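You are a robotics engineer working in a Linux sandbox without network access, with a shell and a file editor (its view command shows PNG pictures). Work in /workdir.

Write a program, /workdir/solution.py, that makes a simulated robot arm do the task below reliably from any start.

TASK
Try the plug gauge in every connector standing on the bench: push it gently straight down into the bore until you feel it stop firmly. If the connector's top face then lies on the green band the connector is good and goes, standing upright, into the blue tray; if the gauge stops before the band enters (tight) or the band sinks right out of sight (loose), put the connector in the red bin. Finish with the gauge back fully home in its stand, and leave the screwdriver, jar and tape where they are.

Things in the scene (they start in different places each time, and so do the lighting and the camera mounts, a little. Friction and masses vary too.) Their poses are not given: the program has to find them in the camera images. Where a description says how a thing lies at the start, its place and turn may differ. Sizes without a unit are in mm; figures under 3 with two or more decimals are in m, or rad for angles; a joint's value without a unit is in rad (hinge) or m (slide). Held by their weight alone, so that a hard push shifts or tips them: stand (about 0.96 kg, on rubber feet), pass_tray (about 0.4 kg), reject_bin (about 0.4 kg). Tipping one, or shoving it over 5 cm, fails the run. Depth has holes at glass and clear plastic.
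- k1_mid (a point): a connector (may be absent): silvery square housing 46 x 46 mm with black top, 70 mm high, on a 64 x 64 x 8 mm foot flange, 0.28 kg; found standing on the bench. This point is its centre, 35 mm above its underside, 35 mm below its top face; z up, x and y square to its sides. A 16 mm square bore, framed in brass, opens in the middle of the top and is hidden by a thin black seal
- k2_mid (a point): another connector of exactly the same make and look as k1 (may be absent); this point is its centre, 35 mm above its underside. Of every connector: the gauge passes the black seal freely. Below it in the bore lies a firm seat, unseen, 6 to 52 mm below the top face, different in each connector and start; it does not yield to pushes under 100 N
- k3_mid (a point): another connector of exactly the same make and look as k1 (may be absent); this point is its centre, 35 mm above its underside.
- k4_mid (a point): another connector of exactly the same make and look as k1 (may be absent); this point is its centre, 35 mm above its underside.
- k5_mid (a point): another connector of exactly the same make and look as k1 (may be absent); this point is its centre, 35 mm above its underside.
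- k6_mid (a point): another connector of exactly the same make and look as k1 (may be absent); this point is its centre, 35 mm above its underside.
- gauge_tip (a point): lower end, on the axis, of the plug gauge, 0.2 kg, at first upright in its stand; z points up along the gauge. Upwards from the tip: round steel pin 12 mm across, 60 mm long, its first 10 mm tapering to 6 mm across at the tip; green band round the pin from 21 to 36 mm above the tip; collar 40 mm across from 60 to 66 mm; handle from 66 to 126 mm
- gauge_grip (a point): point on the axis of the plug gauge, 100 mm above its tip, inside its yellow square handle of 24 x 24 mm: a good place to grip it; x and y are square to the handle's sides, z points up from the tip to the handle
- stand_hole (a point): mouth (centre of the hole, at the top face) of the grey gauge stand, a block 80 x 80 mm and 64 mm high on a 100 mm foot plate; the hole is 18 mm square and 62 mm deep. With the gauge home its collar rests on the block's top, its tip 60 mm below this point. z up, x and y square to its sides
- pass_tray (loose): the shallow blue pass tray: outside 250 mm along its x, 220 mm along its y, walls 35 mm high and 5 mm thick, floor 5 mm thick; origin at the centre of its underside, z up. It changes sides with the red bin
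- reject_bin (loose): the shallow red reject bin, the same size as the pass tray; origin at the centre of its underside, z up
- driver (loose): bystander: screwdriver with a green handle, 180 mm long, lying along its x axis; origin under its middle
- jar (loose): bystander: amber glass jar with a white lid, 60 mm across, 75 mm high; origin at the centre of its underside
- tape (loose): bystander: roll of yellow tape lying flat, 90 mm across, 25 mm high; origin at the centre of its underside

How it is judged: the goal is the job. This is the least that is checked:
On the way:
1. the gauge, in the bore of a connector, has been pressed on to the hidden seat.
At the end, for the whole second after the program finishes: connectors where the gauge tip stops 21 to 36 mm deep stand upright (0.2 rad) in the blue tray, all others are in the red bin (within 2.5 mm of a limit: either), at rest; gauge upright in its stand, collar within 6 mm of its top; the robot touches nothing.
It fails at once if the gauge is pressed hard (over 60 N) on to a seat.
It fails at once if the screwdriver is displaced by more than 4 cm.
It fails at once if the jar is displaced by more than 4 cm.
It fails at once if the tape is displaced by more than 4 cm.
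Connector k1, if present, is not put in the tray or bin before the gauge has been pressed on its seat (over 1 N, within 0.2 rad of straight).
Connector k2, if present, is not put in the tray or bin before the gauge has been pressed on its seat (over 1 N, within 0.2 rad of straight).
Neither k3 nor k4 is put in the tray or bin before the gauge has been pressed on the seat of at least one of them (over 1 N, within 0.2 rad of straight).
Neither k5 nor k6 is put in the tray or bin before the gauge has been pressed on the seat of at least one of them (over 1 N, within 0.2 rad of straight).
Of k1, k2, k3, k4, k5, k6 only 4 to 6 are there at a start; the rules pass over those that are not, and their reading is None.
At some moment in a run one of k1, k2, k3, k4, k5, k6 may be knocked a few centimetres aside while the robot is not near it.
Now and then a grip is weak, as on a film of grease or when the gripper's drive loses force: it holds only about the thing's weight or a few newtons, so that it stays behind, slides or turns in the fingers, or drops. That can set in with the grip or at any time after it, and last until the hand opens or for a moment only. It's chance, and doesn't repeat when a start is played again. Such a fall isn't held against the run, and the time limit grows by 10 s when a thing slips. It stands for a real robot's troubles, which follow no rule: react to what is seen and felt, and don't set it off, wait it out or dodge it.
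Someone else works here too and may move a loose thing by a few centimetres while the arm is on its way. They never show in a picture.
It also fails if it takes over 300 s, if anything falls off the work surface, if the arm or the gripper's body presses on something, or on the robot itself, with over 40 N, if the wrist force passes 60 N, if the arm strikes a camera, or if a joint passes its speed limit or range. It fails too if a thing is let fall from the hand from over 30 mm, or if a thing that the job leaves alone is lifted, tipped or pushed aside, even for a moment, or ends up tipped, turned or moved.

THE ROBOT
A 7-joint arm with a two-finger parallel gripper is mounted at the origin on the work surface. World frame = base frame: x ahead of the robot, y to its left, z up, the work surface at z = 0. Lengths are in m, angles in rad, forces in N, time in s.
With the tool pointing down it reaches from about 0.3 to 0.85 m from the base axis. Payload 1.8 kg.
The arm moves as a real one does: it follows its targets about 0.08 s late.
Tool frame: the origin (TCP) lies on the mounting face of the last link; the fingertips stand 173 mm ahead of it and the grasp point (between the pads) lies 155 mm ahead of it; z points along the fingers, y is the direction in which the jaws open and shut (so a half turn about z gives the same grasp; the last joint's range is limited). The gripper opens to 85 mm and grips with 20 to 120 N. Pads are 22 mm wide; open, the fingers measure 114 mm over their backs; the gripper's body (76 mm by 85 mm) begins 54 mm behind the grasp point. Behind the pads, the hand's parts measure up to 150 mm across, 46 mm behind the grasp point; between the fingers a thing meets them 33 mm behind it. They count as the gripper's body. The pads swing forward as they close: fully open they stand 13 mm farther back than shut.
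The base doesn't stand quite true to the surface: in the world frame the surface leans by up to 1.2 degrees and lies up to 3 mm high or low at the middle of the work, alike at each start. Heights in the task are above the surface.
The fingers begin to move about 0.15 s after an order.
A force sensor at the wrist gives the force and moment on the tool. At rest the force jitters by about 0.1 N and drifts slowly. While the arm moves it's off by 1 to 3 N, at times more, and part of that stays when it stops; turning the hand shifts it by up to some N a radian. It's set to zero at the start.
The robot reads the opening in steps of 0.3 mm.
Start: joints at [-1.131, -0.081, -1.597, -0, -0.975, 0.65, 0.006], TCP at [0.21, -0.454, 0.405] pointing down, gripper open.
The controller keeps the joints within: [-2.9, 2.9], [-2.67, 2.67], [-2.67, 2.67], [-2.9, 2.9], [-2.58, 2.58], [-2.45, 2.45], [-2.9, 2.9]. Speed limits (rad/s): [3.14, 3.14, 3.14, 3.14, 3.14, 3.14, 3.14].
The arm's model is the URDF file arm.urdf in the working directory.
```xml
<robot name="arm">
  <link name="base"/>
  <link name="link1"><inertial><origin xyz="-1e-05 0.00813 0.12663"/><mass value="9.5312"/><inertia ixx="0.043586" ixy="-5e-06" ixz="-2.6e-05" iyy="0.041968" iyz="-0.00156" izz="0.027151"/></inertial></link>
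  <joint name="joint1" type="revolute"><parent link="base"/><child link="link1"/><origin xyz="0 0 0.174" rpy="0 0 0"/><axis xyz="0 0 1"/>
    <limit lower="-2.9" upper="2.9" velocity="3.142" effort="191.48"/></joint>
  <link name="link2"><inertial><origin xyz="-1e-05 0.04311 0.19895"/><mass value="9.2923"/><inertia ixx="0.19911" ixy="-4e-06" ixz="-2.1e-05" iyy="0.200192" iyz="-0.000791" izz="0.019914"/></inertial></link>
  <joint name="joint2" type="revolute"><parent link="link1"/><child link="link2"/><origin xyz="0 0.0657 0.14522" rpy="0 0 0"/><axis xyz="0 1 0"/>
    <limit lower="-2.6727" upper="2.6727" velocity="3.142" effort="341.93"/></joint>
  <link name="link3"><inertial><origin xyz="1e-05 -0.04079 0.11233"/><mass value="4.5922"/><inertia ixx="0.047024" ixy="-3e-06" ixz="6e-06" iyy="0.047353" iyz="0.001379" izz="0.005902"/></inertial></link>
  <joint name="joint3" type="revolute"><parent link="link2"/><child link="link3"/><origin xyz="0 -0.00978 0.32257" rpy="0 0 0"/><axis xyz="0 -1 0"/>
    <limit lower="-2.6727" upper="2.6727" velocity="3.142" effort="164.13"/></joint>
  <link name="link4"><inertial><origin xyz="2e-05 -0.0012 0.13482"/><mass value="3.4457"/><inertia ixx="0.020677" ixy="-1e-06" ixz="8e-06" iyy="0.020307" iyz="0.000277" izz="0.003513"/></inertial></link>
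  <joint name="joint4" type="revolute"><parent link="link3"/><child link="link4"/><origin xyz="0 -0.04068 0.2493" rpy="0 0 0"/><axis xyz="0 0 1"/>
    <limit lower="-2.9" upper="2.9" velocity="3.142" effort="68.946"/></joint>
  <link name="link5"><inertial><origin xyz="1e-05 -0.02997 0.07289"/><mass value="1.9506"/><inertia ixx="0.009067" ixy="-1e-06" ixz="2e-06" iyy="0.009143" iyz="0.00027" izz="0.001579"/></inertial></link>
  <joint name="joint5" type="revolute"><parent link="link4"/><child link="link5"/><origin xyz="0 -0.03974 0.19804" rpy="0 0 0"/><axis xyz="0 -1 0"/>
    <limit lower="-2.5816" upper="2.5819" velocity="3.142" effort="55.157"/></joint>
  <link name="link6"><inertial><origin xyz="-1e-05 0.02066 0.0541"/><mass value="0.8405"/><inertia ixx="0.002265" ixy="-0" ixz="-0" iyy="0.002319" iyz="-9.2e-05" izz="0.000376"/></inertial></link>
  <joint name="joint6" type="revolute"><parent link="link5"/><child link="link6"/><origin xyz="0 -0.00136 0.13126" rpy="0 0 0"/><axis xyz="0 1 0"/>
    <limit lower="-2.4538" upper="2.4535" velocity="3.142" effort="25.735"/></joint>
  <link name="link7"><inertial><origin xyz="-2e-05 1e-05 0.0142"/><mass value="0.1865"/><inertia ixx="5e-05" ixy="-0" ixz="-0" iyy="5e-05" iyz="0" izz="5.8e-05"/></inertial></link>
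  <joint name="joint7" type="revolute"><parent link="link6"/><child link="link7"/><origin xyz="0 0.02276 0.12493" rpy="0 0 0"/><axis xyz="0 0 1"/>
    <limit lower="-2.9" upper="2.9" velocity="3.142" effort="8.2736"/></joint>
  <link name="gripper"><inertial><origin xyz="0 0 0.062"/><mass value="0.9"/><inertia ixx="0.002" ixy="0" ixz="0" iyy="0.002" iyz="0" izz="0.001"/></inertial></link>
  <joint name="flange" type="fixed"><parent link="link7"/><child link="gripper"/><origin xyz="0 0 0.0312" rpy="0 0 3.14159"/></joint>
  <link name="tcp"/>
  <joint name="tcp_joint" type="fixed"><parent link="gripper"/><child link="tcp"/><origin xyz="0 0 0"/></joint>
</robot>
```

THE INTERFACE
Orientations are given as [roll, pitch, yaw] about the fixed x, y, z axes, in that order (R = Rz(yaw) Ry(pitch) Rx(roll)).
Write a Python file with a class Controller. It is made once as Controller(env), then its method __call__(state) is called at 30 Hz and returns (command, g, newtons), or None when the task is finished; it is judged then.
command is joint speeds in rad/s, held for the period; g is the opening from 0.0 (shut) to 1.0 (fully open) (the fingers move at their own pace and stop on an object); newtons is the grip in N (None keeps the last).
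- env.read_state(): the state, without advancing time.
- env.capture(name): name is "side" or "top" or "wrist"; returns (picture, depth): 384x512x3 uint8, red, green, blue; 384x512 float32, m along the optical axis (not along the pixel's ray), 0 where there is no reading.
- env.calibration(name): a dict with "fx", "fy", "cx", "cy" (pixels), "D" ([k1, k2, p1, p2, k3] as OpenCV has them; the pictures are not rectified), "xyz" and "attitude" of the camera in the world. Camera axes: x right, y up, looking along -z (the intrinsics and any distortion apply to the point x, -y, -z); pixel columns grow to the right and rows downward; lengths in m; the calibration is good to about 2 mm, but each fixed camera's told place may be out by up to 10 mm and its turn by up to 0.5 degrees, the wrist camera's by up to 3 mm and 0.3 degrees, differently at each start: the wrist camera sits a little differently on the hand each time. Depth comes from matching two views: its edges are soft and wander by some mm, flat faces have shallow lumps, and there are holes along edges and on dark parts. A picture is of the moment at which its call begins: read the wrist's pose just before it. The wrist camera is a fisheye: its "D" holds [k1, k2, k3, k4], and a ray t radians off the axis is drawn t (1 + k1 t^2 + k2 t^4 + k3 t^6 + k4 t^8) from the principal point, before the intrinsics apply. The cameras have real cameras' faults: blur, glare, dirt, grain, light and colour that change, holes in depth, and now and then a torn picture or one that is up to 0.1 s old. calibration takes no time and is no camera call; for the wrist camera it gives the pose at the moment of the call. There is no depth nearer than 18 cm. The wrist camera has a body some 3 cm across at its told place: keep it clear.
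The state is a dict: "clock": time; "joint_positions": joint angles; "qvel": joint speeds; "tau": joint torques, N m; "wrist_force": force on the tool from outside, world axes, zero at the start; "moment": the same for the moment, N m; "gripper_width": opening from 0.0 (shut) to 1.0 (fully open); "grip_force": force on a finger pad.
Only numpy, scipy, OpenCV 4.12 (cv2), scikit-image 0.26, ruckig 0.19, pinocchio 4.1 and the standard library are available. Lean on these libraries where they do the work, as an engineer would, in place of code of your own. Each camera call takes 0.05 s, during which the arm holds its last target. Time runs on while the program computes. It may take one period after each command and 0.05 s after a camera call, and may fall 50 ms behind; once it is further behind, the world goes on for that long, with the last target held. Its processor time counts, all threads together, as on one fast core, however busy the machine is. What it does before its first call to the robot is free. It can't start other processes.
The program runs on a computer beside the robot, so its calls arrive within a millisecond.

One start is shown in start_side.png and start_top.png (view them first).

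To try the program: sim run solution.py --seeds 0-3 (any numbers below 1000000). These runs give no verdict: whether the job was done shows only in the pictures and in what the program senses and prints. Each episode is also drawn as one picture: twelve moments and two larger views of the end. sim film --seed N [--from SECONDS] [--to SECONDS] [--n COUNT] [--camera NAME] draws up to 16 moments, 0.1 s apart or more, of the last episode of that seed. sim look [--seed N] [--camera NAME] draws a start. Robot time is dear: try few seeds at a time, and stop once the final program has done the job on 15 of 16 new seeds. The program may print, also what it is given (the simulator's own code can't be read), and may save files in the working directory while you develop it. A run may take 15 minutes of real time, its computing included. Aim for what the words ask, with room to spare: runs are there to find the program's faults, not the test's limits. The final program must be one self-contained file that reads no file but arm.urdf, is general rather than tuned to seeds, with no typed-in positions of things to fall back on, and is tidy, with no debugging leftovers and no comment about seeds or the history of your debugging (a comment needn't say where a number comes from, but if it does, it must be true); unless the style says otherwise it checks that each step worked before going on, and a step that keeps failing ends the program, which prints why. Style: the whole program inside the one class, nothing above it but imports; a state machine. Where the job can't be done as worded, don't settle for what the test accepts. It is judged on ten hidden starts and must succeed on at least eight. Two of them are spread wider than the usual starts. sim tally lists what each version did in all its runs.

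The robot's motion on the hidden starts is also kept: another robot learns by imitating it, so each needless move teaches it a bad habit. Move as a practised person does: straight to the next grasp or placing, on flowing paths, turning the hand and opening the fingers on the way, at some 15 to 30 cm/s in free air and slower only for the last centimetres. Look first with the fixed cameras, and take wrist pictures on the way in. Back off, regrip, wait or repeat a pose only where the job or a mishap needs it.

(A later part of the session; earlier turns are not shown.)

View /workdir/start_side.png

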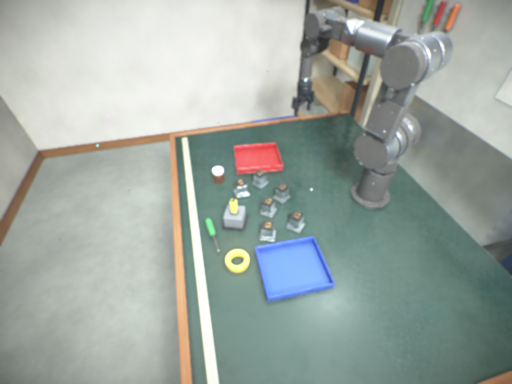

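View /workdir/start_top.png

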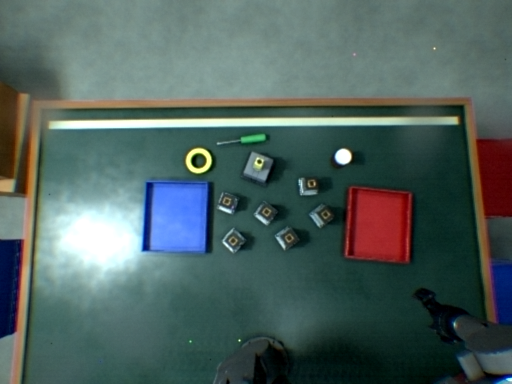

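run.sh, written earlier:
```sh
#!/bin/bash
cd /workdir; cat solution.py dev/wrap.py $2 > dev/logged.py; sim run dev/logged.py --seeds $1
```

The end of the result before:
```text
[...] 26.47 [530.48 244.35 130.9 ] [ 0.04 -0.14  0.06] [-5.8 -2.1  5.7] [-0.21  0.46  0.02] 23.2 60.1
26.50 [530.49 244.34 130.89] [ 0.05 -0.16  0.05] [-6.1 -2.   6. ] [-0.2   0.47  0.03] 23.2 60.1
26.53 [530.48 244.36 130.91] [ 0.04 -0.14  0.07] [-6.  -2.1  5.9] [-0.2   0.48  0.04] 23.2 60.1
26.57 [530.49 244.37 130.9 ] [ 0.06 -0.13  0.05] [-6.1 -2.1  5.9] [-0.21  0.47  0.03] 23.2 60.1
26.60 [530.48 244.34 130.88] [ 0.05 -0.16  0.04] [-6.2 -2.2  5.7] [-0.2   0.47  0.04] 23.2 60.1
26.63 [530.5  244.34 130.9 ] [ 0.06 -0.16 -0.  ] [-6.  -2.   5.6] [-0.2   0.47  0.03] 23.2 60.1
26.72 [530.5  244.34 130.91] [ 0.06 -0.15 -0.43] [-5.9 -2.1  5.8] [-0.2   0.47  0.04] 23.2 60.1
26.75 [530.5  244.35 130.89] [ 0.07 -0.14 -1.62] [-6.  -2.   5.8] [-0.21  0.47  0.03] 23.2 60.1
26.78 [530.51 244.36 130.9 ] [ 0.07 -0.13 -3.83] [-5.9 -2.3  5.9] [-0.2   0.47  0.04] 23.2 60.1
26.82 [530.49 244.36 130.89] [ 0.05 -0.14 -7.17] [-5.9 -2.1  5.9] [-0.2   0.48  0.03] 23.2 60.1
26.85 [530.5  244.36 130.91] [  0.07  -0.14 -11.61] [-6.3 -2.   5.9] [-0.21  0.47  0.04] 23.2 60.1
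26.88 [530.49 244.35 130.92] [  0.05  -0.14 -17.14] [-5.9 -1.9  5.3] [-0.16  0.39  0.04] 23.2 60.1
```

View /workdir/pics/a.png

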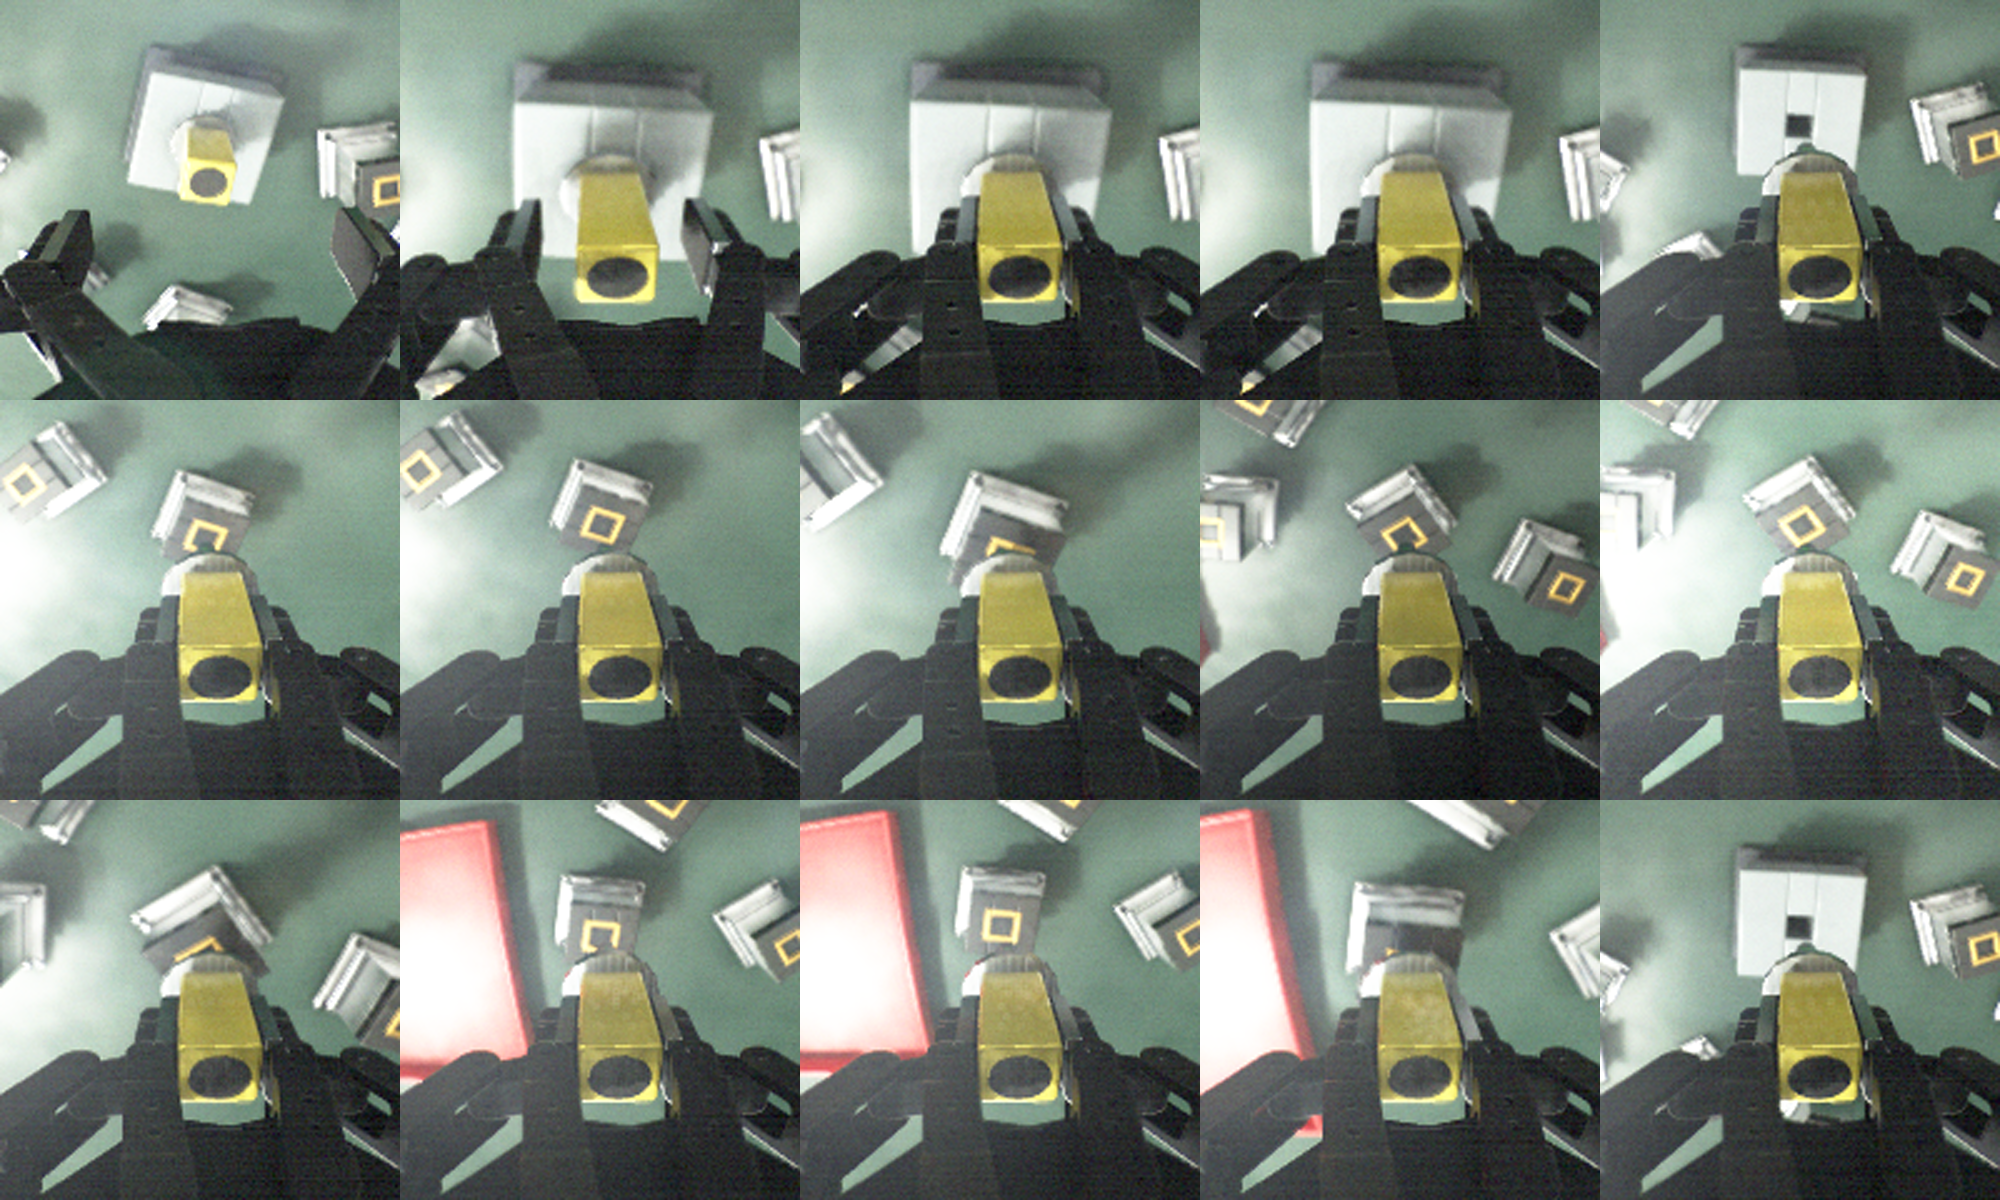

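```bash
cd /workdir; cp solution.py dev/probe2.py; cat > solution.py <<'E'
from collections import deque
from itertools import permutations, product
from types import SimpleNamespace

import cv2
import numpy as np
import pinocchio as pin
import ruckig
from scipy import ndimage, optimize
from scipy.spatial.transform import Rotation


class Controller:
    """Gauges every connector, puts the gauge home, then sorts the connectors.

    Each state is a generator method that yields once per control period and returns the name
    of the next state. Places are in the bench frame: the world frame levelled to the surface.
    The hand frame is the tool frame moved to the grasp point.
    """

    DT = 1 / 30
    MAX_FAILURES = 5

    GRASP_REACH = 0.155
    FINGERTIP = 0.018
    STROKE = 0.085
    TOP = {"connector": 0.070, "stand": 0.064, "gauge": 0.130, "jar": 0.075}
    RADIUS = {"connector": 0.033, "stand": 0.057, "gauge": 0.017, "jar": 0.030}
    HOME_TIP = 0.004
    GAUGE_GRIP = 0.100
    GAUGE_LENGTH = 0.126
    HANDLE_FOOT = 0.066
    HANDLE_WIDTH = 0.024
    GOOD_DEPTH = (0.021, 0.036)
    CONNECTOR_GRIP = 0.046
    CONNECTOR_WIDTH = 0.046
    TRAY_HALF = np.array([0.1225, 0.1075])
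    TRAY_RIM = 0.035
    TRAY_FLOOR = 0.005

    TRAVEL_SPEED = 0.28
    LIFT_SPEED = 0.22
    BORE_SPEED = 0.10
    TOUCH_SPEED = 0.022
    MARGIN = 0.022

    MARK_CELL = 0.001
    TRAY_CELL = 0.004

    def __init__(self, env):
        cv2.setNumThreads(1)
        self.env = env
        self.model = pin.buildModelFromUrdf("arm.urdf")
        self.data = self.model.createData()
        self.tcp = self.model.getFrameId("tcp")
        self.marks = {kind: self.draw_marks(kind) for kind in ("connector", "gauge", "stand")}
        self.rims = self.draw_rims()
        self.rays = {}
        self.bench = np.eye(4)
        self.plane = np.zeros(3)
        self.opening, self.newtons = self.STROKE, 70.0
        self.connectors, self.trays = [], {}
        self.held = self.target = None
        self.failures = {}
        self.state = "survey"
        self.steps = self.survey()

    def __call__(self, sensed):
        self.sensed = sensed
        while True:
            try:
                next(self.steps)
                return self.servo(), self.opening / self.STROKE, self.newtons
            except StopIteration as finished:
                self.state = finished.value
                if self.state is None:
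                    return None
                self.steps = getattr(self, self.state)()

    def retry(self, reason, state, thing=None):
        """Count a failure; go on to `state` unless the same one keeps coming back."""
        key = (reason, id(thing))
        self.failures[key] = self.failures.get(key, 0) + 1
        if self.failures[key] >= self.MAX_FAILURES:
            print(f"Giving up in {self.state}: {reason}, {self.MAX_FAILURES} times.")
            return None
        print(f"{self.sensed['clock']:.1f} s, {self.state}: {reason}")
        return state

    # ------------------------------------------------------------------ states

    def survey(self):
        """Find everything with the fixed cameras."""
        views = {name: self.fixed_view(name) for name in ("top", "side")}
        self.level_bench(views.values())
        self.start_motion()
        if not self.map_scene(views["top"], views["side"]):
            yield from self.wait(0.2)
            return self.retry("the fixed cameras do not show the expected things", "survey")
        return "take_gauge"

    def take_gauge(self):
        """Grip the gauge in its stand."""
        gauge = self.gauge
        self.opening = 0.060
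        yaw = self.nearest_turn(gauge.yaw, np.arctan2(gauge.xy[1], gauge.xy[0]) / 2)
        guess = gauge.xy.copy()
        hover = self.TOP["gauge"] + self.FINGERTIP + 0.035
        if not (yield from self.home_in(gauge, lambda: (gauge.xy, yaw, 0.0, gauge.z + hover), 0.03)):
            return self.retry("the gauge is not seen in its stand", "take_gauge")
        self.align_map(gauge.xy - guess, gauge.z)
        self.stand.xy, self.stand.z = gauge.xy.copy(), gauge.z
        yaw = self.nearest_turn(gauge.yaw, yaw)
        yield from self.line_up(gauge.xy, yaw, 0.0, 0.010)
        if (yield from self.descend(gauge.z + self.HOME_TIP + self.GAUGE_GRIP)):
            yield from self.back_off(gauge.z + hover)
            return self.retry("the fingers hit something on the way to the gauge", "take_gauge")
        return "grip_gauge"

    def grip_gauge(self):
        """Close on the gauge while it is home, and note how it then sits in the hand."""
        gauge = self.gauge
        if (yield from self.close_on(self.HANDLE_WIDTH)) and self.note_gauge_grip():
            self.held = gauge
            self.plan_tour()
            self.refresh(self.next_untried(), self.wrist_view())
            self.exit_height = self.hand()[2, 3] + self.TOP["stand"] - self.HOME_TIP
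            return "try_connector"
        yield from self.let_go(0.060)
        yield from self.back_off(gauge.z + self.TOP["gauge"] + self.FINGERTIP + 0.035)
        return self.retry("the grip on the gauge missed", "take_gauge")

    def try_connector(self):
        """Press the gauge on to the seat of the next connector and read the depth."""
        part = self.next_untried()
        if part is None:
            return "return_gauge"
        top = self.TOP["connector"]
        seen = yield from self.home_in(part, lambda: self.tip_over(part, top + 0.048), 0.002)
        if self.load_lost():
            return "find_gauge"
        if self.gauge_slipped(self.last_view):
            return self.retry("the gauge slipped in the fingers", "return_gauge", part)
        if not seen:
            return self.retry("the connector is not seen", "try_connector", part)
        xy, yaw, pitch, mouth = self.tip_over(part, top)
        yield from self.line_up(xy, yaw, pitch, 0.004)
        touched = yield from self.descend(mouth - 0.057, slow_from=mouth + 0.003, compliant=True)
        self.exit_height = mouth
        if self.load_lost():
            return "find_gauge"
        firm = touched and (yield from self.press())
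        depth = mouth - self.hand()[2, 3]
        view = self.wrist_view()
        if self.gauge_slipped(view):
            return self.retry("the gauge slipped in the fingers", "return_gauge", part)
        if not firm or depth < 0.003:
            return self.retry("the gauge did not come to rest on a seat", "try_connector", part)
        part.tray = "blue" if self.GOOD_DEPTH[0] <= depth <= self.GOOD_DEPTH[1] else "red"
        print(f"connector at {np.round(part.xy, 3)}: {depth * 1000:.1f} mm deep, {part.tray}")
        self.refresh(self.next_untried(), view)
        return "try_connector"

    def return_gauge(self):
        """Lower the gauge into its stand until the collar rests on the block."""
        stand, top = self.stand, self.TOP["stand"]
        seen = yield from self.home_in(stand, lambda: self.tip_over(stand, top + 0.052), 0.002)
        if self.load_lost():
            return "find_gauge"
        self.gauge_slipped(self.last_view)
        if not seen:
            return self.retry("the hole of the stand is not seen", "return_gauge")
        xy, yaw, pitch, mouth = self.tip_over(stand, top)
        home = mouth - top + self.HOME_TIP
        yield from self.line_up(xy, yaw, pitch, 0.004)
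        touched = yield from self.descend(home - 0.008, slow_from=home + 0.005, bore_from=mouth, compliant=True)
        self.exit_height = mouth
        print("DBG home", (self.hand()[2, 3] - home) * 1e3)
        if not touched or self.hand()[2, 3] > home + 0.015:
            return self.retry("the gauge did not go home", "return_gauge")
        self.gauge.xy, self.gauge.z = stand.xy.copy(), stand.z
        yield from self.let_go(0.050)
        self.exit_height = stand.z + self.TOP["gauge"] + self.FINGERTIP
        if self.next_untried():
            yield from self.line_up(stand.xy, yaw, 0.0, 0.001)
            yield from self.descend(stand.z + self.HOME_TIP + self.GAUGE_GRIP)
            return "grip_gauge"
        return "pick_connector"

    def find_gauge(self):
        print("gauge lost")
        yield from self.wait(1)
        self.wrist_view()
        return None

    def pick_connector(self):
        """Grip the handiest connector that is still on the bench."""
        waiting = [part for part in self.connectors if not part.placed]
        if not waiting:
            return "inspect"
        here = self.hand()[:2, 3]
        part = self.target = min(waiting, key=lambda part: np.linalg.norm(part.xy - here)
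                                 + 0.5 * np.linalg.norm(part.xy - self.trays[part.tray].xy))
        hover = self.TOP["connector"] + self.FINGERTIP + 0.030
        yaw = self.grasp_yaw(part)
        if not (yield from self.home_in(part, lambda: (part.xy, self.nearest_turn(part.yaw, yaw), 0.0, part.z + hover),
                                        0.006, opening=0.068)):
            return self.retry("the connector is not seen", "pick_connector", part)
        yield from self.line_up(part.xy, self.grasp_yaw(part), 0.0, 0.006)
        blocked = yield from self.descend(part.z + self.CONNECTOR_GRIP)
        self.exit_height = part.z + self.TOP["connector"] + self.FINGERTIP
        if blocked:
            return self.retry("the fingers hit something on the way down", "pick_connector", part)
        if not (yield from self.close_on(self.CONNECTOR_WIDTH)):
            yield from self.let_go(0.068)
            return self.retry("the grip on the connector missed", "pick_connector", part)
        self.held = part
        part.hang = self.hand()[2, 3] - part.z
        self.exit_height = self.hand()[2, 3] + 0.010
        return "place_connector"

    def place_connector(self):
        """Set the held connector down on a free place in its tray."""
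        part = self.held
        tray = self.trays[part.tray]
        slot = self.free_slot(part)
        yaw = self.nearest_turn(tray.yaw, np.arctan2(tray.xy[1], tray.xy[0]) / 2, np.pi)

        def aim():
            return (tray.xy + self.turn2(tray.yaw) @ slot, self.nearest_turn(tray.yaw, yaw, np.pi), 0.0,
                    tray.z + part.hang + self.TRAY_RIM + 0.035)

        seen = yield from self.home_in(tray, aim, 0.015)
        if self.load_lost():
            return "find_connector"
        if not seen:
            return self.retry("the tray is not seen", "place_connector", part)
        xy, yaw, pitch, _ = aim()
        floor = tray.z + self.TRAY_FLOOR + part.hang
        yield from self.line_up(xy, yaw, pitch, 0.004)
        touched = yield from self.descend(floor - 0.008, slow_from=floor + 0.004, force=4.0)
        print("DBG place", (self.hand()[2, 3] - floor) * 1e3)
        if self.load_lost():
            return "find_connector"
        if not touched or self.hand()[2, 3] > floor + 0.02:
            return self.retry("the connector did not reach the floor of the tray", "place_connector", part)
        part.xy, part.z, part.slot, part.placed = xy, tray.z + self.TRAY_FLOOR, slot, True
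        yield from self.let_go(0.064)
        self.exit_height = part.z + self.TOP["connector"] + self.FINGERTIP
        return "pick_connector"

    def find_connector(self):
        print("connector lost")
        yield from self.wait(1)
        self.wrist_view()
        return None

    def inspect(self):
        yield from self.back_off(self.exit_height + 0.05)
        self.wrist_view()
        self.snap("top", 1), self.snap("side", 1)
        return None

    # ---------------------------------------------------------------- planning

    def next_untried(self):
        return next((part for part in self.connectors if part.tray is None), None)

    def plan_tour(self):
        """Order the untried connectors along the shortest round trip from the stand."""
        untried = [part for part in self.connectors if part.tray is None]
        stops = np.array([part.xy for part in untried] + [self.stand.xy])
        tours = np.array([(-1, *order, -1) for order in permutations(range(len(untried)))])
        best = tours[np.linalg.norm(np.diff(stops[tours], axis=1), axis=2).sum(axis=1).argmin()]
        self.connectors = [untried[i] for i in best[1:-1]] + [part for part in self.connectors if part.tray]

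    def tip_over(self, thing, height):
        """Hand place, yaw, pitch and height that hold the gauge upright with its tip over a thing."""
        yaw, pitch = self.across.now.target_position[2], self.gauge.lean
        place = np.r_[thing.xy, thing.z + height] - self.hand_turn(yaw, pitch) @ self.gauge.tip
        return place[:2], yaw, pitch, place[2]

    def grasp_yaw(self, part):
        """The yaw square to a connector that leaves the hand room and needs the least turning."""
        now = self.across.now.current_position[2]
        ahead = np.arctan2(part.xy[1], part.xy[0])

        def cost(yaw):
            room = 0.020
            for thing in self.obstacles():
                if thing is not part:
                    half = (0.040, 0.075) if thing is self.gauge else (0.016, 0.058)
                    gap = np.maximum(np.abs((thing.xy - part.xy) @ self.turn2(yaw)) - half, 0)
                    room = min(room, np.linalg.norm(gap) - self.RADIUS[thing.kind])
            return abs(yaw - now) + abs(yaw - ahead / 2) - 200 * room

        middle = self.nearest_turn(part.yaw, ahead / 2)
        return min((yaw for yaw in middle + np.array([-1, 0, 1]) * np.pi / 2 if abs(yaw - ahead) < 2.4), key=cost)

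    def free_slot(self, part):
        """Of the places in the tray that its connectors need, the free one farthest from the bench."""
        tray = self.trays[part.tray]
        mates = [other for other in self.connectors if other.tray == part.tray]
        columns = (-0.055, 0.055) if len(mates) <= 4 else (-0.075, 0.0, 0.075)
        middle = (self.work_centre - tray.xy) @ self.turn2(tray.yaw)
        if tray.slots is None:
            tray.slots = sorted(map(np.array, product(columns, (-0.049, 0.049))),
                                key=lambda slot: np.linalg.norm(slot - middle))[:len(mates)]
        taken = [other.slot for other in mates if other.placed]
        return max(reversed(tray.slots),
                   key=lambda slot: min([0.07] + [np.abs(slot - other).max() for other in taken]))

    def obstacles(self):
        return [thing for thing in (*self.connectors, self.stand, self.gauge, self.jar) if thing is not self.held]

    def safe_height(self, start, end):
        """The lowest height of the grasp point that clears everything along a straight way."""
        way = np.linspace(start, end, 30)
        hang = self.FINGERTIP if self.held is None else self.held.hang
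        tops = [self.level(self.plane, end) + self.TRAY_RIM]
        for thing in self.obstacles():
            if np.linalg.norm(way - thing.xy, axis=1).min() < self.RADIUS[thing.kind] + 0.060:
                tops.append(thing.z + self.TOP[thing.kind])
        return max(tops) + hang + self.MARGIN

    @staticmethod
    def nearest_turn(angle, wish, period=np.pi / 2):
        return angle + period * np.round((wish - angle) / period)

    @staticmethod
    def turn2(angle):
        return np.array([[np.cos(angle), -np.sin(angle)], [np.sin(angle), np.cos(angle)]])

    @staticmethod
    def hand_turn(yaw, pitch, roll=0.0):
        return pin.rpy.rpyToMatrix(roll + np.pi, pitch, yaw)

    # -------------------------------------------------------------- manoeuvres

    def travel(self, xy, yaw, pitch, hover, opening=None):
        """Arc over whatever is in the way; ends as the hand slows above `xy`, or if the load is lost."""
        crossing = False
        while not self.load_lost():
            here = self.hand()[:3, 3]
            safe = self.safe_height(here[:2], xy)
            free = here[2] > self.exit_height
            in_bore = self.held is self.gauge and not crossing and here[2] < self.exit_height - 0.025
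            self.go_height(max(hover, safe), self.BORE_SPEED if in_bore else self.LIFT_SPEED)
            if not crossing and free and here[2] > safe - self.MARGIN - 0.010:
                crossing, self.trimming, self.exit_height = True, True, -np.inf
                self.go_across(xy, yaw, pitch)
                self.opening = opening or self.opening
            if crossing and max(self.across.left, self.upward.left) < 0.25 and self.hand_speed() < 0.055:
                return
            yield

    def home_in(self, thing, aim, tolerance, opening=None):
        """Fly to a thing and look at it, until a picture agrees with where it was thought to be.

        If glare or the hand hides it, the next look is from a little to one side.
        """
        asides = iter([(0, 0), (-0.05, 0), (-0.03, 0.06), (-0.03, -0.06)])
        aside, misses = next(asides), 0
        for _ in range(12):
            xy, yaw, pitch, hover = aim()
            yield from self.travel(xy + self.turn2(yaw) @ aside, yaw, pitch, hover, opening)
            if self.load_lost():
                return False
            shift = self.refresh(thing, self.wrist_view(), 0.055 if misses == 0 else 0.09)
            if shift is None:
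                misses += 1
                aside = next(asides, None) if misses > 1 else aside
                if aside is None:
                    return False
            elif shift < tolerance:
                return True
            yield
        return False

    def line_up(self, xy, yaw, pitch, slack):
        """Steer for a place, and go on as soon as what is left can be made up while descending."""
        self.go_across(xy, yaw, pitch)
        while np.linalg.norm(self.hand()[:2, 3] - xy) > slack and self.across.left > 0 or 0.55 < self.across.left:
            yield

    def descend(self, z, slow_from=-np.inf, bore_from=-np.inf, force=5.0, compliant=False):
        """Move down to `z`, stopping at once on contact; returns whether there was any."""
        axis = self.upward.now
        self.free_force = self.sensed["wrist_force"].copy()
        while not self.load_lost():
            height, sink = axis.current_position[0], -axis.current_velocity[0]
            speed = self.LIFT_SPEED
            for start, limit in ((bore_from, self.BORE_SPEED), (slow_from, self.TOUCH_SPEED)):
                if height - start <= self.braking_way(limit):
                    speed = limit
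            self.go_height(z, speed)
            yield
            load = self.sensed["wrist_force"] - self.free_force
            if load[2] > (force if sink < 1.5 * self.TOUCH_SPEED else 9.0):
                self.halt()
                return True
            if height > slow_from and load[2] < 2.0:
                self.free_force += 0.2 * load
            if height < max(slow_from, bore_from):
                self.trimming = False
                side = np.linalg.norm(load[:2])
                if compliant and side > 3.0:
                    x, y, yaw, pitch, _ = self.across.now.target_position
                    self.go_across(np.array([x, y]) + 0.0002 * load[:2] / side, yaw, pitch)
            if self.upward.left == 0 and self.across.left == 0:
                break
        return False

    def braking_way(self, speed):
        """How far the hand still sinks if it starts to slow down to `speed` after this period."""
        now, brake, path = self.upward.now, ruckig.InputParameter(1), ruckig.Trajectory(1)
        if -now.current_velocity[0] <= speed and now.current_acceleration[0] >= 0:
            return 0.003
        brake.control_interface = ruckig.ControlInterface.Velocity
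        brake.current_velocity = [now.current_velocity[0] + now.current_acceleration[0] * self.DT]
        brake.current_acceleration, brake.target_velocity = now.current_acceleration, [-speed]
        brake.max_velocity, brake.max_acceleration, brake.max_jerk = [1.0], now.max_acceleration, now.max_jerk
        ruckig.Ruckig(1).calculate(brake, path)
        return 0.003 - path.at_time(path.duration)[0][0] - now.current_velocity[0] * self.DT

    def press(self):
        """After a touch, lean on until the push is firm; returns whether the hand stayed put."""
        touch = self.hand()[2, 3]
        yield from self.wait(0.13)
        self.go_height(touch - 0.005, 0.006)
        while self.upward.left > 0 and self.sensed["wrist_force"][2] - self.free_force[2] < 6.0:
            yield
        firm = self.upward.left > 0 and self.hand()[2, 3] > touch - 0.002
        self.halt()
        print("DBG press", np.round(self.sensed["wrist_force"] - self.free_force, 1))
        return firm

    def halt(self):
        """Stop sinking, and take back most of the way by which the arm lags."""
        axis = self.upward.now
        z = max(axis.current_position[0], self.hand()[2, 3] - 0.0012)
        axis.current_position, axis.current_velocity, axis.current_acceleration = [z], [0.0], [0.0]
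        self.go_height(z)
        self.trimming = False

    def back_off(self, z):
        self.go_height(z)
        while self.upward.left > 0:
            yield
        self.trimming = True

    def close_on(self, width):
        """Close the fingers; returns whether they hold something of this width."""
        self.opening, self.trimming = 0.0, False
        gaps = deque(maxlen=3)
        for _ in range(60):
            yield
            gaps.append(self.gap())
            if self.sensed["grip_force"] > 0.6 * self.newtons and len(gaps) == 3 and np.ptp(gaps) < 0.0005:
                break
        self.grip_gap = self.gap()
        return abs(self.grip_gap - width) < 0.004

    def let_go(self, opening):
        self.held, self.opening = None, opening
        start = self.gap()
        for _ in range(30):
            yield
            if self.gap() > min(start + 0.008, opening - 0.002):
                break

    def gap(self):
        return self.sensed["gripper_width"] * self.STROKE

    def load_lost(self):
        return self.held is not None and self.gap() < self.grip_gap - 0.008

    def wait(self, seconds):
        for _ in range(round(seconds / self.DT)):
            yield

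    # ------------------------------------------------------------------ motion

    def hand_pose(self, q):
        pin.framesForwardKinematics(self.model, self.data, q)
        pose = self.bench @ self.data.oMf[self.tcp].homogeneous
        pose[:3, 3] += self.GRASP_REACH * pose[:3, 2]
        return pose

    def hand(self):
        return self.hand_pose(self.sensed["joint_positions"])

    def hand_speed(self):
        """Speed of the grasp point plus what turning the hand adds at the camera."""
        q, rate = self.sensed["joint_positions"], self.sensed["qvel"]
        step = self.hand_pose(q + 0.01 * rate) - self.hand_pose(q)
        return (np.linalg.norm(step[:3, 3]) + 0.08 * np.linalg.norm(step[:3, 0])) / 0.01

    def start_motion(self):
        """Set up two jerk-limited generators, across and upward, whose moves overlap into arcs."""
        q = self.sensed["joint_positions"]
        self.q_plan, self.q_sent, self.q_trim = q.copy(), q.copy(), np.zeros(7)
        self.q_past = deque([q.copy()] * 4, maxlen=4)
        self.trimming, self.exit_height = True, -np.inf
        pose = self.hand()
        roll, pitch, yaw = pin.rpy.matrixToRpy(pose[:3, :3] @ np.diag([1.0, -1.0, -1.0]))
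        self.across = self.new_axes([*pose[:2, 3], yaw, pitch, roll], [0.7, 0.7, 4, 2, 2], [3.5, 3.5, 20, 10, 10])
        self.upward = self.new_axes([pose[2, 3]], [0.8], [4.0])
        self.go_across(pose[:2, 3], yaw, 0.0)
        self.go_height(pose[2, 3])

    def new_axes(self, position, acceleration, jerk):
        n = len(position)
        axes = SimpleNamespace(otg=ruckig.Ruckig(n, self.DT), now=ruckig.InputParameter(n),
                               out=ruckig.OutputParameter(n), left=0.0)
        axes.now.current_position = position
        axes.now.max_acceleration, axes.now.max_jerk = acceleration, jerk
        axes.now.synchronization = ruckig.Synchronization.Phase
        return axes

    @staticmethod
    def steer(axes, target, speeds):
        if not np.allclose(target, axes.now.target_position, rtol=0, atol=1e-4):
            axes.left = np.inf
        axes.now.target_position, axes.now.max_velocity = target, speeds

    def go_across(self, xy, yaw, pitch):
        way = np.abs(xy - self.across.now.current_position[:2]) + 1e-6
        speed = self.TRAVEL_SPEED * way.max() / np.linalg.norm(way)
        self.steer(self.across, [*xy, yaw, pitch, 0.0], [speed, speed, 1.4, 0.8, 0.8])

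    def go_height(self, z, speed=LIFT_SPEED):
        self.steer(self.upward, [z], [speed])

    def servo(self):
        """Advance the planned hand pose by one period and return the joint speeds that follow it."""
        for axes in (self.across, self.upward):
            axes.otg.update(axes.now, axes.out)
            axes.out.pass_to_input(axes.now)
            axes.left = max(axes.out.trajectory.duration - axes.out.time, 0.0)
        x, y, *angles = self.across.now.current_position
        turn = self.hand_turn(*angles)
        place = np.array([x, y, self.upward.now.current_position[0]]) - self.GRASP_REACH * turn[:, 2]
        goal = pin.SE3(self.bench).inverse() * pin.SE3(turn, place)
        q = self.q_plan
        for _ in range(3):
            jacobian = pin.computeFrameJacobian(self.model, self.data, q, self.tcp, pin.LOCAL_WORLD_ALIGNED)
            pin.framesForwardKinematics(self.model, self.data, q)
            tcp = self.data.oMf[self.tcp]
            error = np.r_[goal.translation - tcp.translation, pin.log3(goal.rotation @ tcp.rotation.T)]
            q = q + jacobian.T @ np.linalg.solve(jacobian @ jacobian.T + 1e-5 * np.eye(6), error)
        self.q_plan = q = np.clip(q, self.model.lowerPositionLimit + 0.08, self.model.upperPositionLimit - 0.08)
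        if self.trimming:
            # The steady error of the joints is learnt mostly while they move slowly.
            due = (self.q_past[1] + self.q_past[2]) / 2
            calm = 1 / (1 + (np.abs(self.q_past[3] - self.q_past[0]).max() / 0.005) ** 2)
            self.q_trim += 0.1 * calm * np.clip(due - self.sensed["joint_positions"], -0.01, 0.01)
        self.q_past.append(q)
        rate = (q + self.q_trim - self.q_sent) / self.DT
        rate /= max(1.0, np.abs(rate).max() / 2.2)
        self.q_sent = self.q_sent + rate * self.DT
        return rate

    # ----------------------------------------------------------------- cameras

    def snap(self, name, stride):
        """A picture with its point cloud (of every `stride`th pixel) and the poses it was taken at."""
        lens = self.env.calibration(name)
        hand = self.hand_pose(self.env.read_state()["joint_positions"])
        picture, depth = self.env.capture(name)
        matrix = np.array([[lens["fx"], 0, lens["cx"]], [0, lens["fy"], lens["cy"]], [0, 0, 1]])
        distortion = np.asarray(lens["D"], float)
        if name not in self.rays:
            rows, columns = np.mgrid[:depth.shape[0]:stride, :depth.shape[1]:stride]
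            pixels = np.dstack([columns, rows]).reshape(-1, 1, 2).astype(float)
            undistort = cv2.fisheye.undistortPoints if name == "wrist" else cv2.undistortPoints
            flat = undistort(pixels, matrix, distortion).reshape(-1, 2)
            self.rays[name] = np.c_[flat, np.ones(len(flat))], np.abs(flat).max(axis=1) < 2.0
        rays, sound = self.rays[name]
        pose = np.eye(4)
        pose[:3, :3] = Rotation.from_euler("xyz", lens["attitude"]).as_matrix() @ np.diag([1, -1, -1])
        pose[:3, 3] = lens["xyz"]
        pose = self.bench @ pose
        depth = depth[::stride, ::stride].ravel()
        seen = sound & (depth > 0)
        return SimpleNamespace(picture=picture, pose=pose, hand=hand, matrix=matrix, distortion=distortion,
                               points=(rays[seen] * depth[seen, None]) @ pose[:3, :3].T + pose[:3, 3],
                               colours=picture[::stride, ::stride].reshape(-1, 3)[seen])

    def fixed_view(self, name):
        """A fixed camera's points within the arm's reach, with their heights above the surface."""
        view = self.snap(name, 1)
        x, y, z = view.points.T
        near = (x > 0.2) & (x < 0.9) & (np.abs(y) < 0.7) & (np.abs(z - 0.06) < 0.1)
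        view.points, view.colours = view.points[near], view.colours[near].astype(float)
        view.plane = self.fit_plane(view.points[::5])
        view.heights = view.points[:, 2] - self.level(view.plane, view.points)
        return view

    def wrist_view(self):
        """A wrist picture; the surface near the hand is measured anew if enough of it shows."""
        view = self.last_view = self.snap("wrist", 2)
        points = view.points[::2]
        bare = (np.abs(points[:, 2]) < 0.03) & (np.linalg.norm(points[:, :2] - view.hand[:2, 3], axis=1) < 0.22)
        for tray in self.trays.values():
            bare &= ~self.in_tray(tray, points, -0.02)
        if bare.sum() > 1000 and self.held not in self.connectors:
            self.plane = self.fit_plane(points[bare])
        view.heights = view.points[:, 2] - self.level(self.plane, view.points)
        return view

    def level_bench(self, views):
        slope = np.mean([view.plane[:2] for view in views], axis=0)
        turn = np.eye(4)
        turn[:3, :3] = Rotation.from_rotvec([-slope[1], slope[0], 0]).as_matrix()
        turn[2, 3] = -np.mean([view.plane[2] for view in views])
        self.bench = turn @ self.bench
        for view in views:
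            view.points = view.points @ turn[:3, :3].T + turn[:3, 3]

    @staticmethod
    def fit_plane(points):
        basis = np.c_[points[:, :2], np.ones(len(points))]
        plane = np.array([0, 0, np.percentile(points[:, 2], 40)])
        for band in (0.015, 0.007, 0.004, 0.0025, 0.0025):
            near = np.abs(points[:, 2] - basis @ plane) < band
            plane = np.linalg.lstsq(basis[near], points[near, 2], rcond=None)[0]
        return plane

    @staticmethod
    def level(plane, places):
        return places[..., :2] @ plane[:2] + plane[2]

    def in_tray(self, tray, places, inset=0.0):
        return (np.abs((places[..., :2] - tray.xy) @ self.turn2(tray.yaw)) < self.TRAY_HALF - inset).all(axis=-1)

    # --------------------------------------------------------- mapping the scene

    def tall_things(self, view, floor=0.052):
        """Clusters of points standing higher than `floor`."""
        tall = view.heights > floor
        points, heights, colours = view.points[tall, :2], view.heights[tall], view.colours[tall]
        if len(points) == 0:
            return []
        cells = ((points - points.min(axis=0)) / 0.005).astype(int)
        grid = np.zeros(cells.max(axis=0) + 1, bool)
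        grid[tuple(cells.T)] = True
        labels, count = ndimage.label(grid, np.ones((3, 3)))
        blobs = []
        for label in range(1, count + 1):
            area = (labels == label).sum() * 0.005 ** 2
            if area > 0.0008:
                own = labels[tuple(cells.T)] == label
                upper = own & (heights > min(np.median(heights[own]), 0.07))
                blobs.append(SimpleNamespace(points=points[own], heights=heights[own], area=area,
                                             xy=points[upper].mean(axis=0), top=np.percentile(heights[own], 97),
                                             white=np.median(colours[upper].min(axis=1))))
        return blobs

    def map_scene(self, top, side):
        """Tell stand, jar, connectors and trays apart; returns whether all of them were found."""
        blobs, side_blobs = self.tall_things(top), self.tall_things(side)
        stands = [blob for blob in blobs if 0.095 < blob.top < 0.145 and blob.area > 0.004]
        others = [blob for blob in blobs if blob.top < 0.09]
        print("DBG", [(np.round(b.xy, 3).tolist(), round(b.area * 1e6), round(b.top * 1e3), b.white) for b in blobs])
        if len(stands) != 1 or not 5 <= len(others) <= 7 or not side_blobs:
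            return False
        block = stands[0]
        (_, _, degrees) = cv2.minAreaRect(block.points.astype(np.float32))
        middle = block.points[block.heights > 0.1].mean(axis=0)
        self.stand = self.new_thing("stand", middle, np.radians(degrees))
        self.gauge = self.new_thing("gauge", middle, np.radians(degrees))

        def whiteness(blob):
            twin = min(side_blobs, key=lambda other: np.linalg.norm(other.xy - blob.xy))
            return blob.white + twin.white + 0.08e6 * blob.area

        print("DBG", [round(whiteness(b)) for b in others])
        others.sort(key=whiteness)
        self.jar = self.new_thing("jar", others.pop().xy)
        self.connectors = [self.new_thing("connector", blob.xy) for blob in others]
        self.work_centre = np.mean([part.xy for part in self.connectors], axis=0)

        trays = []
        for _ in range(2):
            found = self.find_rim(top, np.array([0.55, 0.0]), (0.25, 0.6), avoid=trays)
            print("DBG tray", found)
            if found.score < 0.3:
                return False
            tray = self.new_thing("tray", found.xy, found.yaw)
            tray.blueness = sum(np.mean(view.colours[self.in_tray(tray, view.points)] @ [-1, 0, 1])
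                                for view in (top, side))
            trays.append(tray)
        self.trays = dict(zip(("red", "blue"), sorted(trays, key=lambda tray: tray.blueness)))
        return True

    @staticmethod
    def new_thing(kind, xy, yaw=0.0):
        return SimpleNamespace(kind=kind, xy=xy.copy(), z=0.0, yaw=yaw, seen=False, tray=None, placed=False,
                               slots=None, key=object())

    def align_map(self, shift, z):
        """Correct the top camera's offset for all that the wrist camera has not seen yet."""
        if not self.stand.seen:
            self.stand.seen = True
            for thing in (*self.connectors, *self.trays.values(), self.jar):
                thing.xy, thing.z = thing.xy + np.clip(shift, -0.015, 0.015), z

    def refresh(self, thing, view, reach=0.055):
        """Update a thing from a wrist picture; returns how far off it was, or None if it is not seen."""
        if thing is None:
            return None
        if thing.kind == "tray":
            found = self.find_rim(view, thing.xy, (reach, reach), near_yaw=thing.yaw)
            xy, z = found.xy, self.level(self.plane, view.hand[:2, 3])
            enough = 0.15
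        else:
            frame = np.eye(4)
            frame[2, :2] = self.plane[:2]
            frame[:3, 3] = *thing.xy, self.level(self.plane, thing.xy) + self.TOP[thing.kind]
            rivals = [other.xy - thing.xy for other in self.connectors if other is not thing]
            found = self.find_mark(view, thing.kind, frame, reach, rivals)
            xy = thing.xy + found.offset
            z, enough = self.level(self.plane, xy), 0.62
        print("DBG %.1f" % self.sensed["clock"], thing.kind, np.round((xy - thing.xy) * 1e3, 1), round((z - thing.z) * 1e3, 1), round(found.yaw, 2), round(float(found.score), 2), round(self.hand_speed(), 3))
        if found.score < enough:
            return None
        shift = np.linalg.norm(np.r_[xy - thing.xy, z - thing.z])
        thing.xy, thing.z, thing.yaw, thing.seen = xy, z, found.yaw, True
        return shift

    # --------------------------------------------------------- template matching

    def draw_marks(self, kind):
        """A brass frame, the end of the handle or the hole of the stand, at every 5 degrees."""
        x, y = np.mgrid[-16:17, -16:17].astype(np.float32)
        marks = []
        for angle in np.radians(np.arange(0, 90, 5)):
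            square = np.abs(np.dstack([x, y]) @ self.turn2(angle)).max(axis=2)
            inner = {"connector": square - 8, "gauge": np.hypot(x, y) - 9, "stand": square - 9}[kind]
            outer = 99 if kind == "stand" else 12 - square
            marks.append(((1 + np.tanh(inner / 1.2)) * (1 + np.tanh(outer / 1.2))).astype(np.float32))
        return marks

    def draw_rims(self):
        """The rim of a tray, at every 3 degrees."""
        grid = np.dstack(np.mgrid[-43:44, -43:44]) * self.TRAY_CELL
        rims = []
        for angle in np.radians(np.arange(0, 180, 3)):
            off = (np.abs(grid @ self.turn2(angle)) - self.TRAY_HALF).max(axis=2)
            rim = np.exp(-0.5 * (off / 0.005) ** 2)
            rims.append((rim / rim.sum()).astype(np.float32))
        return rims

    @staticmethod
    def peak(scores):
        """Index of the best score, to a fraction of a step."""
        best = np.array(np.unravel_index(scores.argmax(), scores.shape))
        fine = best.astype(float)
        for axis, step in enumerate(np.eye(scores.ndim, dtype=int)):
            before, at, after = (scores[tuple((best + k * step) % scores.shape)] for k in (-1, 0, 1))
            fine[axis] += 0.5 * (before - after) / (before - 2 * at + after - 1e-9)
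        return fine

    @staticmethod
    def sample(view, points):
        """Colours of the wrist picture at a grid of points in space."""
        local = (points.reshape(-1, 1, 3) - view.pose[:3, 3]) @ view.pose[:3, :3]
        flat = local[..., :2] / np.maximum(local[..., 2:], 1e-3)
        pixels = cv2.fisheye.distortPoints(flat, view.matrix, view.distortion)
        pixels = pixels.reshape(*points.shape[:2], 2).astype(np.float32)
        return cv2.remap(view.picture, pixels, None, cv2.INTER_CUBIC).astype(np.float32)

    @staticmethod
    def yellowness(colours):
        return (colours[..., 0] + colours[..., 1]) / 2 - colours[..., 2]

    def find_mark(self, view, kind, frame, reach, rivals=()):
        """Best match of a mark in the xy plane of `frame`, away from where its rivals are."""
        n = round(reach / self.MARK_CELL)
        grid = np.dstack(np.mgrid[-n - 16:n + 17, -n - 16:n + 17]) * self.MARK_CELL
        patch = self.sample(view, grid @ frame[:3, :2].T + frame[:3, 3])
        patch = patch.mean(axis=2) if kind == "stand" else self.yellowness(patch)
        scores = np.array([cv2.matchTemplate(patch, mark, cv2.TM_CCOEFF_NORMED) for mark in self.marks[kind]])
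        for rival in rivals:
            scores[:, np.linalg.norm(grid[16:-16, 16:-16] - rival, axis=2) < 0.035] = 0
        best = self.peak(scores)
        return SimpleNamespace(offset=(best[1:] - n) * self.MARK_CELL, yaw=np.radians(5 * best[0]), score=scores.max())

    def find_rim(self, view, xy, reach, near_yaw=None, avoid=()):
        """Best match of a tray's rim to the points at about its height."""
        n = np.round(np.array(reach) / self.TRAY_CELL).astype(int)
        shape = 2 * (n + 43) + 1
        cells = np.round((view.points[:, :2] - xy) / self.TRAY_CELL).astype(int) + n + 43
        inside = ((cells >= 0) & (cells < shape)).all(axis=1)
        for tray in avoid:
            inside &= ~self.in_tray(tray, view.points, -0.015)
        tops = np.zeros(shape, np.float32)
        np.maximum.at(tops, tuple(cells[inside].T), view.heights[inside].astype(np.float32))
        evidence = np.clip((tops - 0.012) / 0.012, 0, 1)
        evidence[ndimage.binary_dilation(tops > 0.046, iterations=4)] = 0
        turns = np.arange(60) if near_yaw is None else np.arange(-6, 7) + round(np.degrees(near_yaw) / 3)
        scores = np.array([cv2.matchTemplate(evidence, self.rims[i % 60], cv2.TM_CCORR) for i in turns])
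        best = self.peak(scores)
        return SimpleNamespace(xy=xy + (best[1:] - n) * self.TRAY_CELL, yaw=np.radians(3 * (turns[0] + best[0])),
                               score=scores.max())

    # ------------------------------------------------------ the gauge in the hand

    def handle_bearings(self, view):
        """Slopes, in the hand frame, of the rays to the end of the handle and to its foot; also its y."""
        gauge = self.gauge
        camera = np.linalg.solve(view.hand, view.pose[:, 3])[:3]
        for slide in (0, -0.007, 0.008, 0.016, 0.026):
            z = gauge.tip_gripped[2] - self.GAUGE_LENGTH + slide
            frame = view.hand.copy()
            frame[:3, 3] += z * frame[:3, 2]
            end = self.find_mark(view, "gauge", frame, 0.014)
            if end.score > 0.6:
                break
        else:
            return None
        foot_z = z + self.GAUGE_LENGTH - self.HANDLE_FOOT
        x, y = np.mgrid[-0.012:0.040:0.0005, -0.006:0.0061:0.001]
        strip = np.dstack([x, y + end.offset[1], np.full_like(x, foot_z)]) @ view.hand[:3, :3].T + view.hand[:3, 3]
        colours = self.sample(view, strip).mean(axis=1)
        fall = -ndimage.gaussian_filter1d(self.yellowness(colours) / (colours.max(axis=1) + 20), 2.0, order=1)
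        foot_x = x[0, 0] + 0.0005 * self.peak(fall)[0]
        print("DBG hand", np.round(end.offset * 1e3, 2), round(foot_x * 1e3, 2), round(float(end.score), 2), slide)
        return SimpleNamespace(camera=camera, x=end.offset[0], y=end.offset[1], slopes=np.array(
            [(end.offset[0] - camera[0]) / (z - camera[2]), (foot_x - camera[0]) / (foot_z - camera[2])]))

    def note_gauge_grip(self):
        """Record the place of the tip in the hand, from two pictures that agree."""
        gauge = self.gauge
        gauge.hang = self.hand()[2, 3] - self.stand.z - self.HOME_TIP
        gauge.tip_gripped = np.array([0, 0, gauge.hang])
        last = None
        for _ in range(5):
            seen = self.handle_bearings(self.wrist_view())
            if seen and last and np.abs(seen.slopes - last.slopes).max() < 0.005 and abs(seen.y - last.y) < 0.0005:
                gauge.slopes = (seen.slopes + last.slopes) / 2
                gauge.tip_gripped[:2] = seen.x, seen.y
                gauge.tip, gauge.lean = gauge.tip_gripped.copy(), 0.0
                return True
            last = seen
        return False

    def gauge_slipped(self, view):
        """Whether the gauge has slid or turned since it was gripped; if so, its tip is placed anew."""
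        gauge = self.gauge
        x, y, length = gauge.tip_gripped

        def moved(points, slide, lean):
            return (points + [0, slide]) @ self.turn2(lean)

        def slopes(slide, lean, camera):
            marks = np.array([[x, length - self.GAUGE_LENGTH], [x + self.HANDLE_WIDTH / 2, length - self.HANDLE_FOOT]])
            rays = moved(marks, slide, lean) - camera[::2]
            return rays[:, 0] / rays[:, 1]

        slips = []
        for attempt in range(3):
            seen = self.handle_bearings(view if attempt == 0 else self.wrist_view())
            if seen is None:
                continue
            wanted = seen.slopes - gauge.slopes + slopes(0, 0, seen.camera)
            slide, lean = optimize.fsolve(lambda slip: slopes(*slip, seen.camera) - wanted, [0.0, 0.0])
            print("DBG slip", round(slide * 1e3, 2), round(lean, 3))
            if abs(slide) < 0.001 and abs(lean) < 0.02:
                gauge.tip, gauge.lean = gauge.tip_gripped.copy(), 0.0
                return False
            slips.append((slide, lean))
        if slips:
            slide, gauge.lean = np.median(slips, axis=0)
            tip_x, gauge.hang = moved(np.array([x, length]), slide, gauge.lean)
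            gauge.tip = np.array([tip_x, y, gauge.hang])
        return True
E
sed -i 's/self.held not in self.connectors/self.held in (None, self.gauge)/; s/bare.sum() > 1000 and self.held in (None, self.gauge)/bare.sum() > 1000 and (self.held is None or self.held is self.gauge)/; s/,\n *slots=None, key=object()//' solution.py
touch dev/verbose; time dev/run.sh 0
```

```text
seed 0: ran (27.45 s, 0.18 s of it while the program computed)
  peaks (forces smoothed over 0.04 s; joint_speed as a share of its limit): {'wrist_N': 5.7, 'joint_speed': 0.36}
  printed:
    DBG [([0.451, 0.002], 1975, 73, np.float64(89.0)), ([0.512, 0.115], 1850, 74, np.float64(111.0)), ([0.539, 0.241], 2225, 73, np.float64(104.0)), ([0.541, -0.215], 1975, 71, np.float64(90.0)), ([0.63, -0.128], 2075, 73, np.float64(79.0)), ([0.634, 0.185], 1950, 74, np.float64(109.0)), ([0.668, -0.011], 5400, 123, np.float64(168.0)), ([0.72, -0.248], 1975, 78, np.float64(255.0))]
    DBG [356, 378, 410, 351, 363, 389, 668]
    DBG tray namespace(xy=array([ 0.50864166, -0.40797168]), yaw=np.float64(3.0940847673737353), score=np.float32(0.40686223))
    DBG tray namespace(xy=array([0.520524  , 0.42852526]), yaw=np.float64(3.061671914363734), score=np.float32(0.32783645))
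    0.0 take_gauge
    DBG 3.0 gauge [-6.4  1.6] 1.5 1.4 0.78 0.046
    3.9 grip_gauge
    DBG hand [-1.42  1.32] 9.12 0.7 0
    DBG hand [-1.38  1.32] 9.32 0.69 0
    DBG 4.4 connector [ 1.2 -9.7] -1.3 0.13 0.91 0.023
    4.4 try_connector
    DBG 6.4 connector [0.6 1.3] 1.6 0.15 0.91 0.031
    DBG 6.5 connector [0.  0.6] -0.2 0.15 0.92 0.016
    DBG hand [-1.56  1.52] 9.15 0.7 0
    DBG slip -0.19 0.0
    DBG press [-0.9  0.1  6. ]
    DBG hand [-1.6   1.46] 26.34 0.67 0
    DBG slip 6.81 0.453
    DBG hand [-1.57  1.51] 26.29 0.67 0
    DBG slip 6.82 0.451
    DBG hand [-1.65  1.47] 26.36 0.64 0
    DBG slip 6.77 0.455
    8.8 s, try_connector: the gauge slipped in the fingers
    8.8 return_gauge
    DBG 10.5 stand [0.6 1.3] 0.9 1.35 0.97 0.043
    DBG hand [-1.28  1.24] 9.31 0.72 0
    DBG slip 0.18 0.001
    DBG home -0.903125125553822
    14.1 grip_gauge
    DBG hand [1.38 1.27] 11.66 0.65 0
    DBG hand [1.37 1.3 ] 11.76 0.65 0
    DBG 14.5 connector [-2.4 -0.4] -1.4 0.15 0.86 0.009
    14.5 try_connector
    DBG 16.4 connector [0.6 1.1] 1.5 0.17 0.84 0.054
    DBG hand [1.24 1.39] 11.69 0.65 0
    DBG slip -0.12 0.001
    DBG press [-0.6  0.   6.2]
    DBG hand [1.14 1.4 ] 28.68 0.64 0
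    DBG slip 8.53 0.453
    DBG hand [1.14 1.4 ] 28.58 0.64 0
    DBG slip 8.52 0.45
    DBG hand [1.14 1.38] 28.75 0.63 0
    DBG slip 8.56 0.455
    18.5 s, try_connector: the gauge slipped in the fingers
    18.5 return_gauge
    DBG 20.2 stand [-0.1  0.2] -0.1 1.35 0.98 0.042
    DBG hand [1.3  1.15] 12.05 0.73 0
    DBG slip 0.25 0.009
    DBG home 0.0060537938457450036
    23.8 grip_gauge
    DBG hand [1.01 1.23] 11.57 0.66 0
    DBG hand [1.   1.24] 11.56 0.65 0
    DBG 24.2 connector [-2.  0.] -1.5 0.17 0.85 0.007
    24.2 try_connector
    gauge lost
    25.1 find_gauge
    26.1 None
    log /workdir/data/r_20294598.pkl
seed 0 drawn, picture: /workdir/pics/film_6_0.png
1 run

real	0m27.780s
user	0m0.011s
sys	0m0.015s
```

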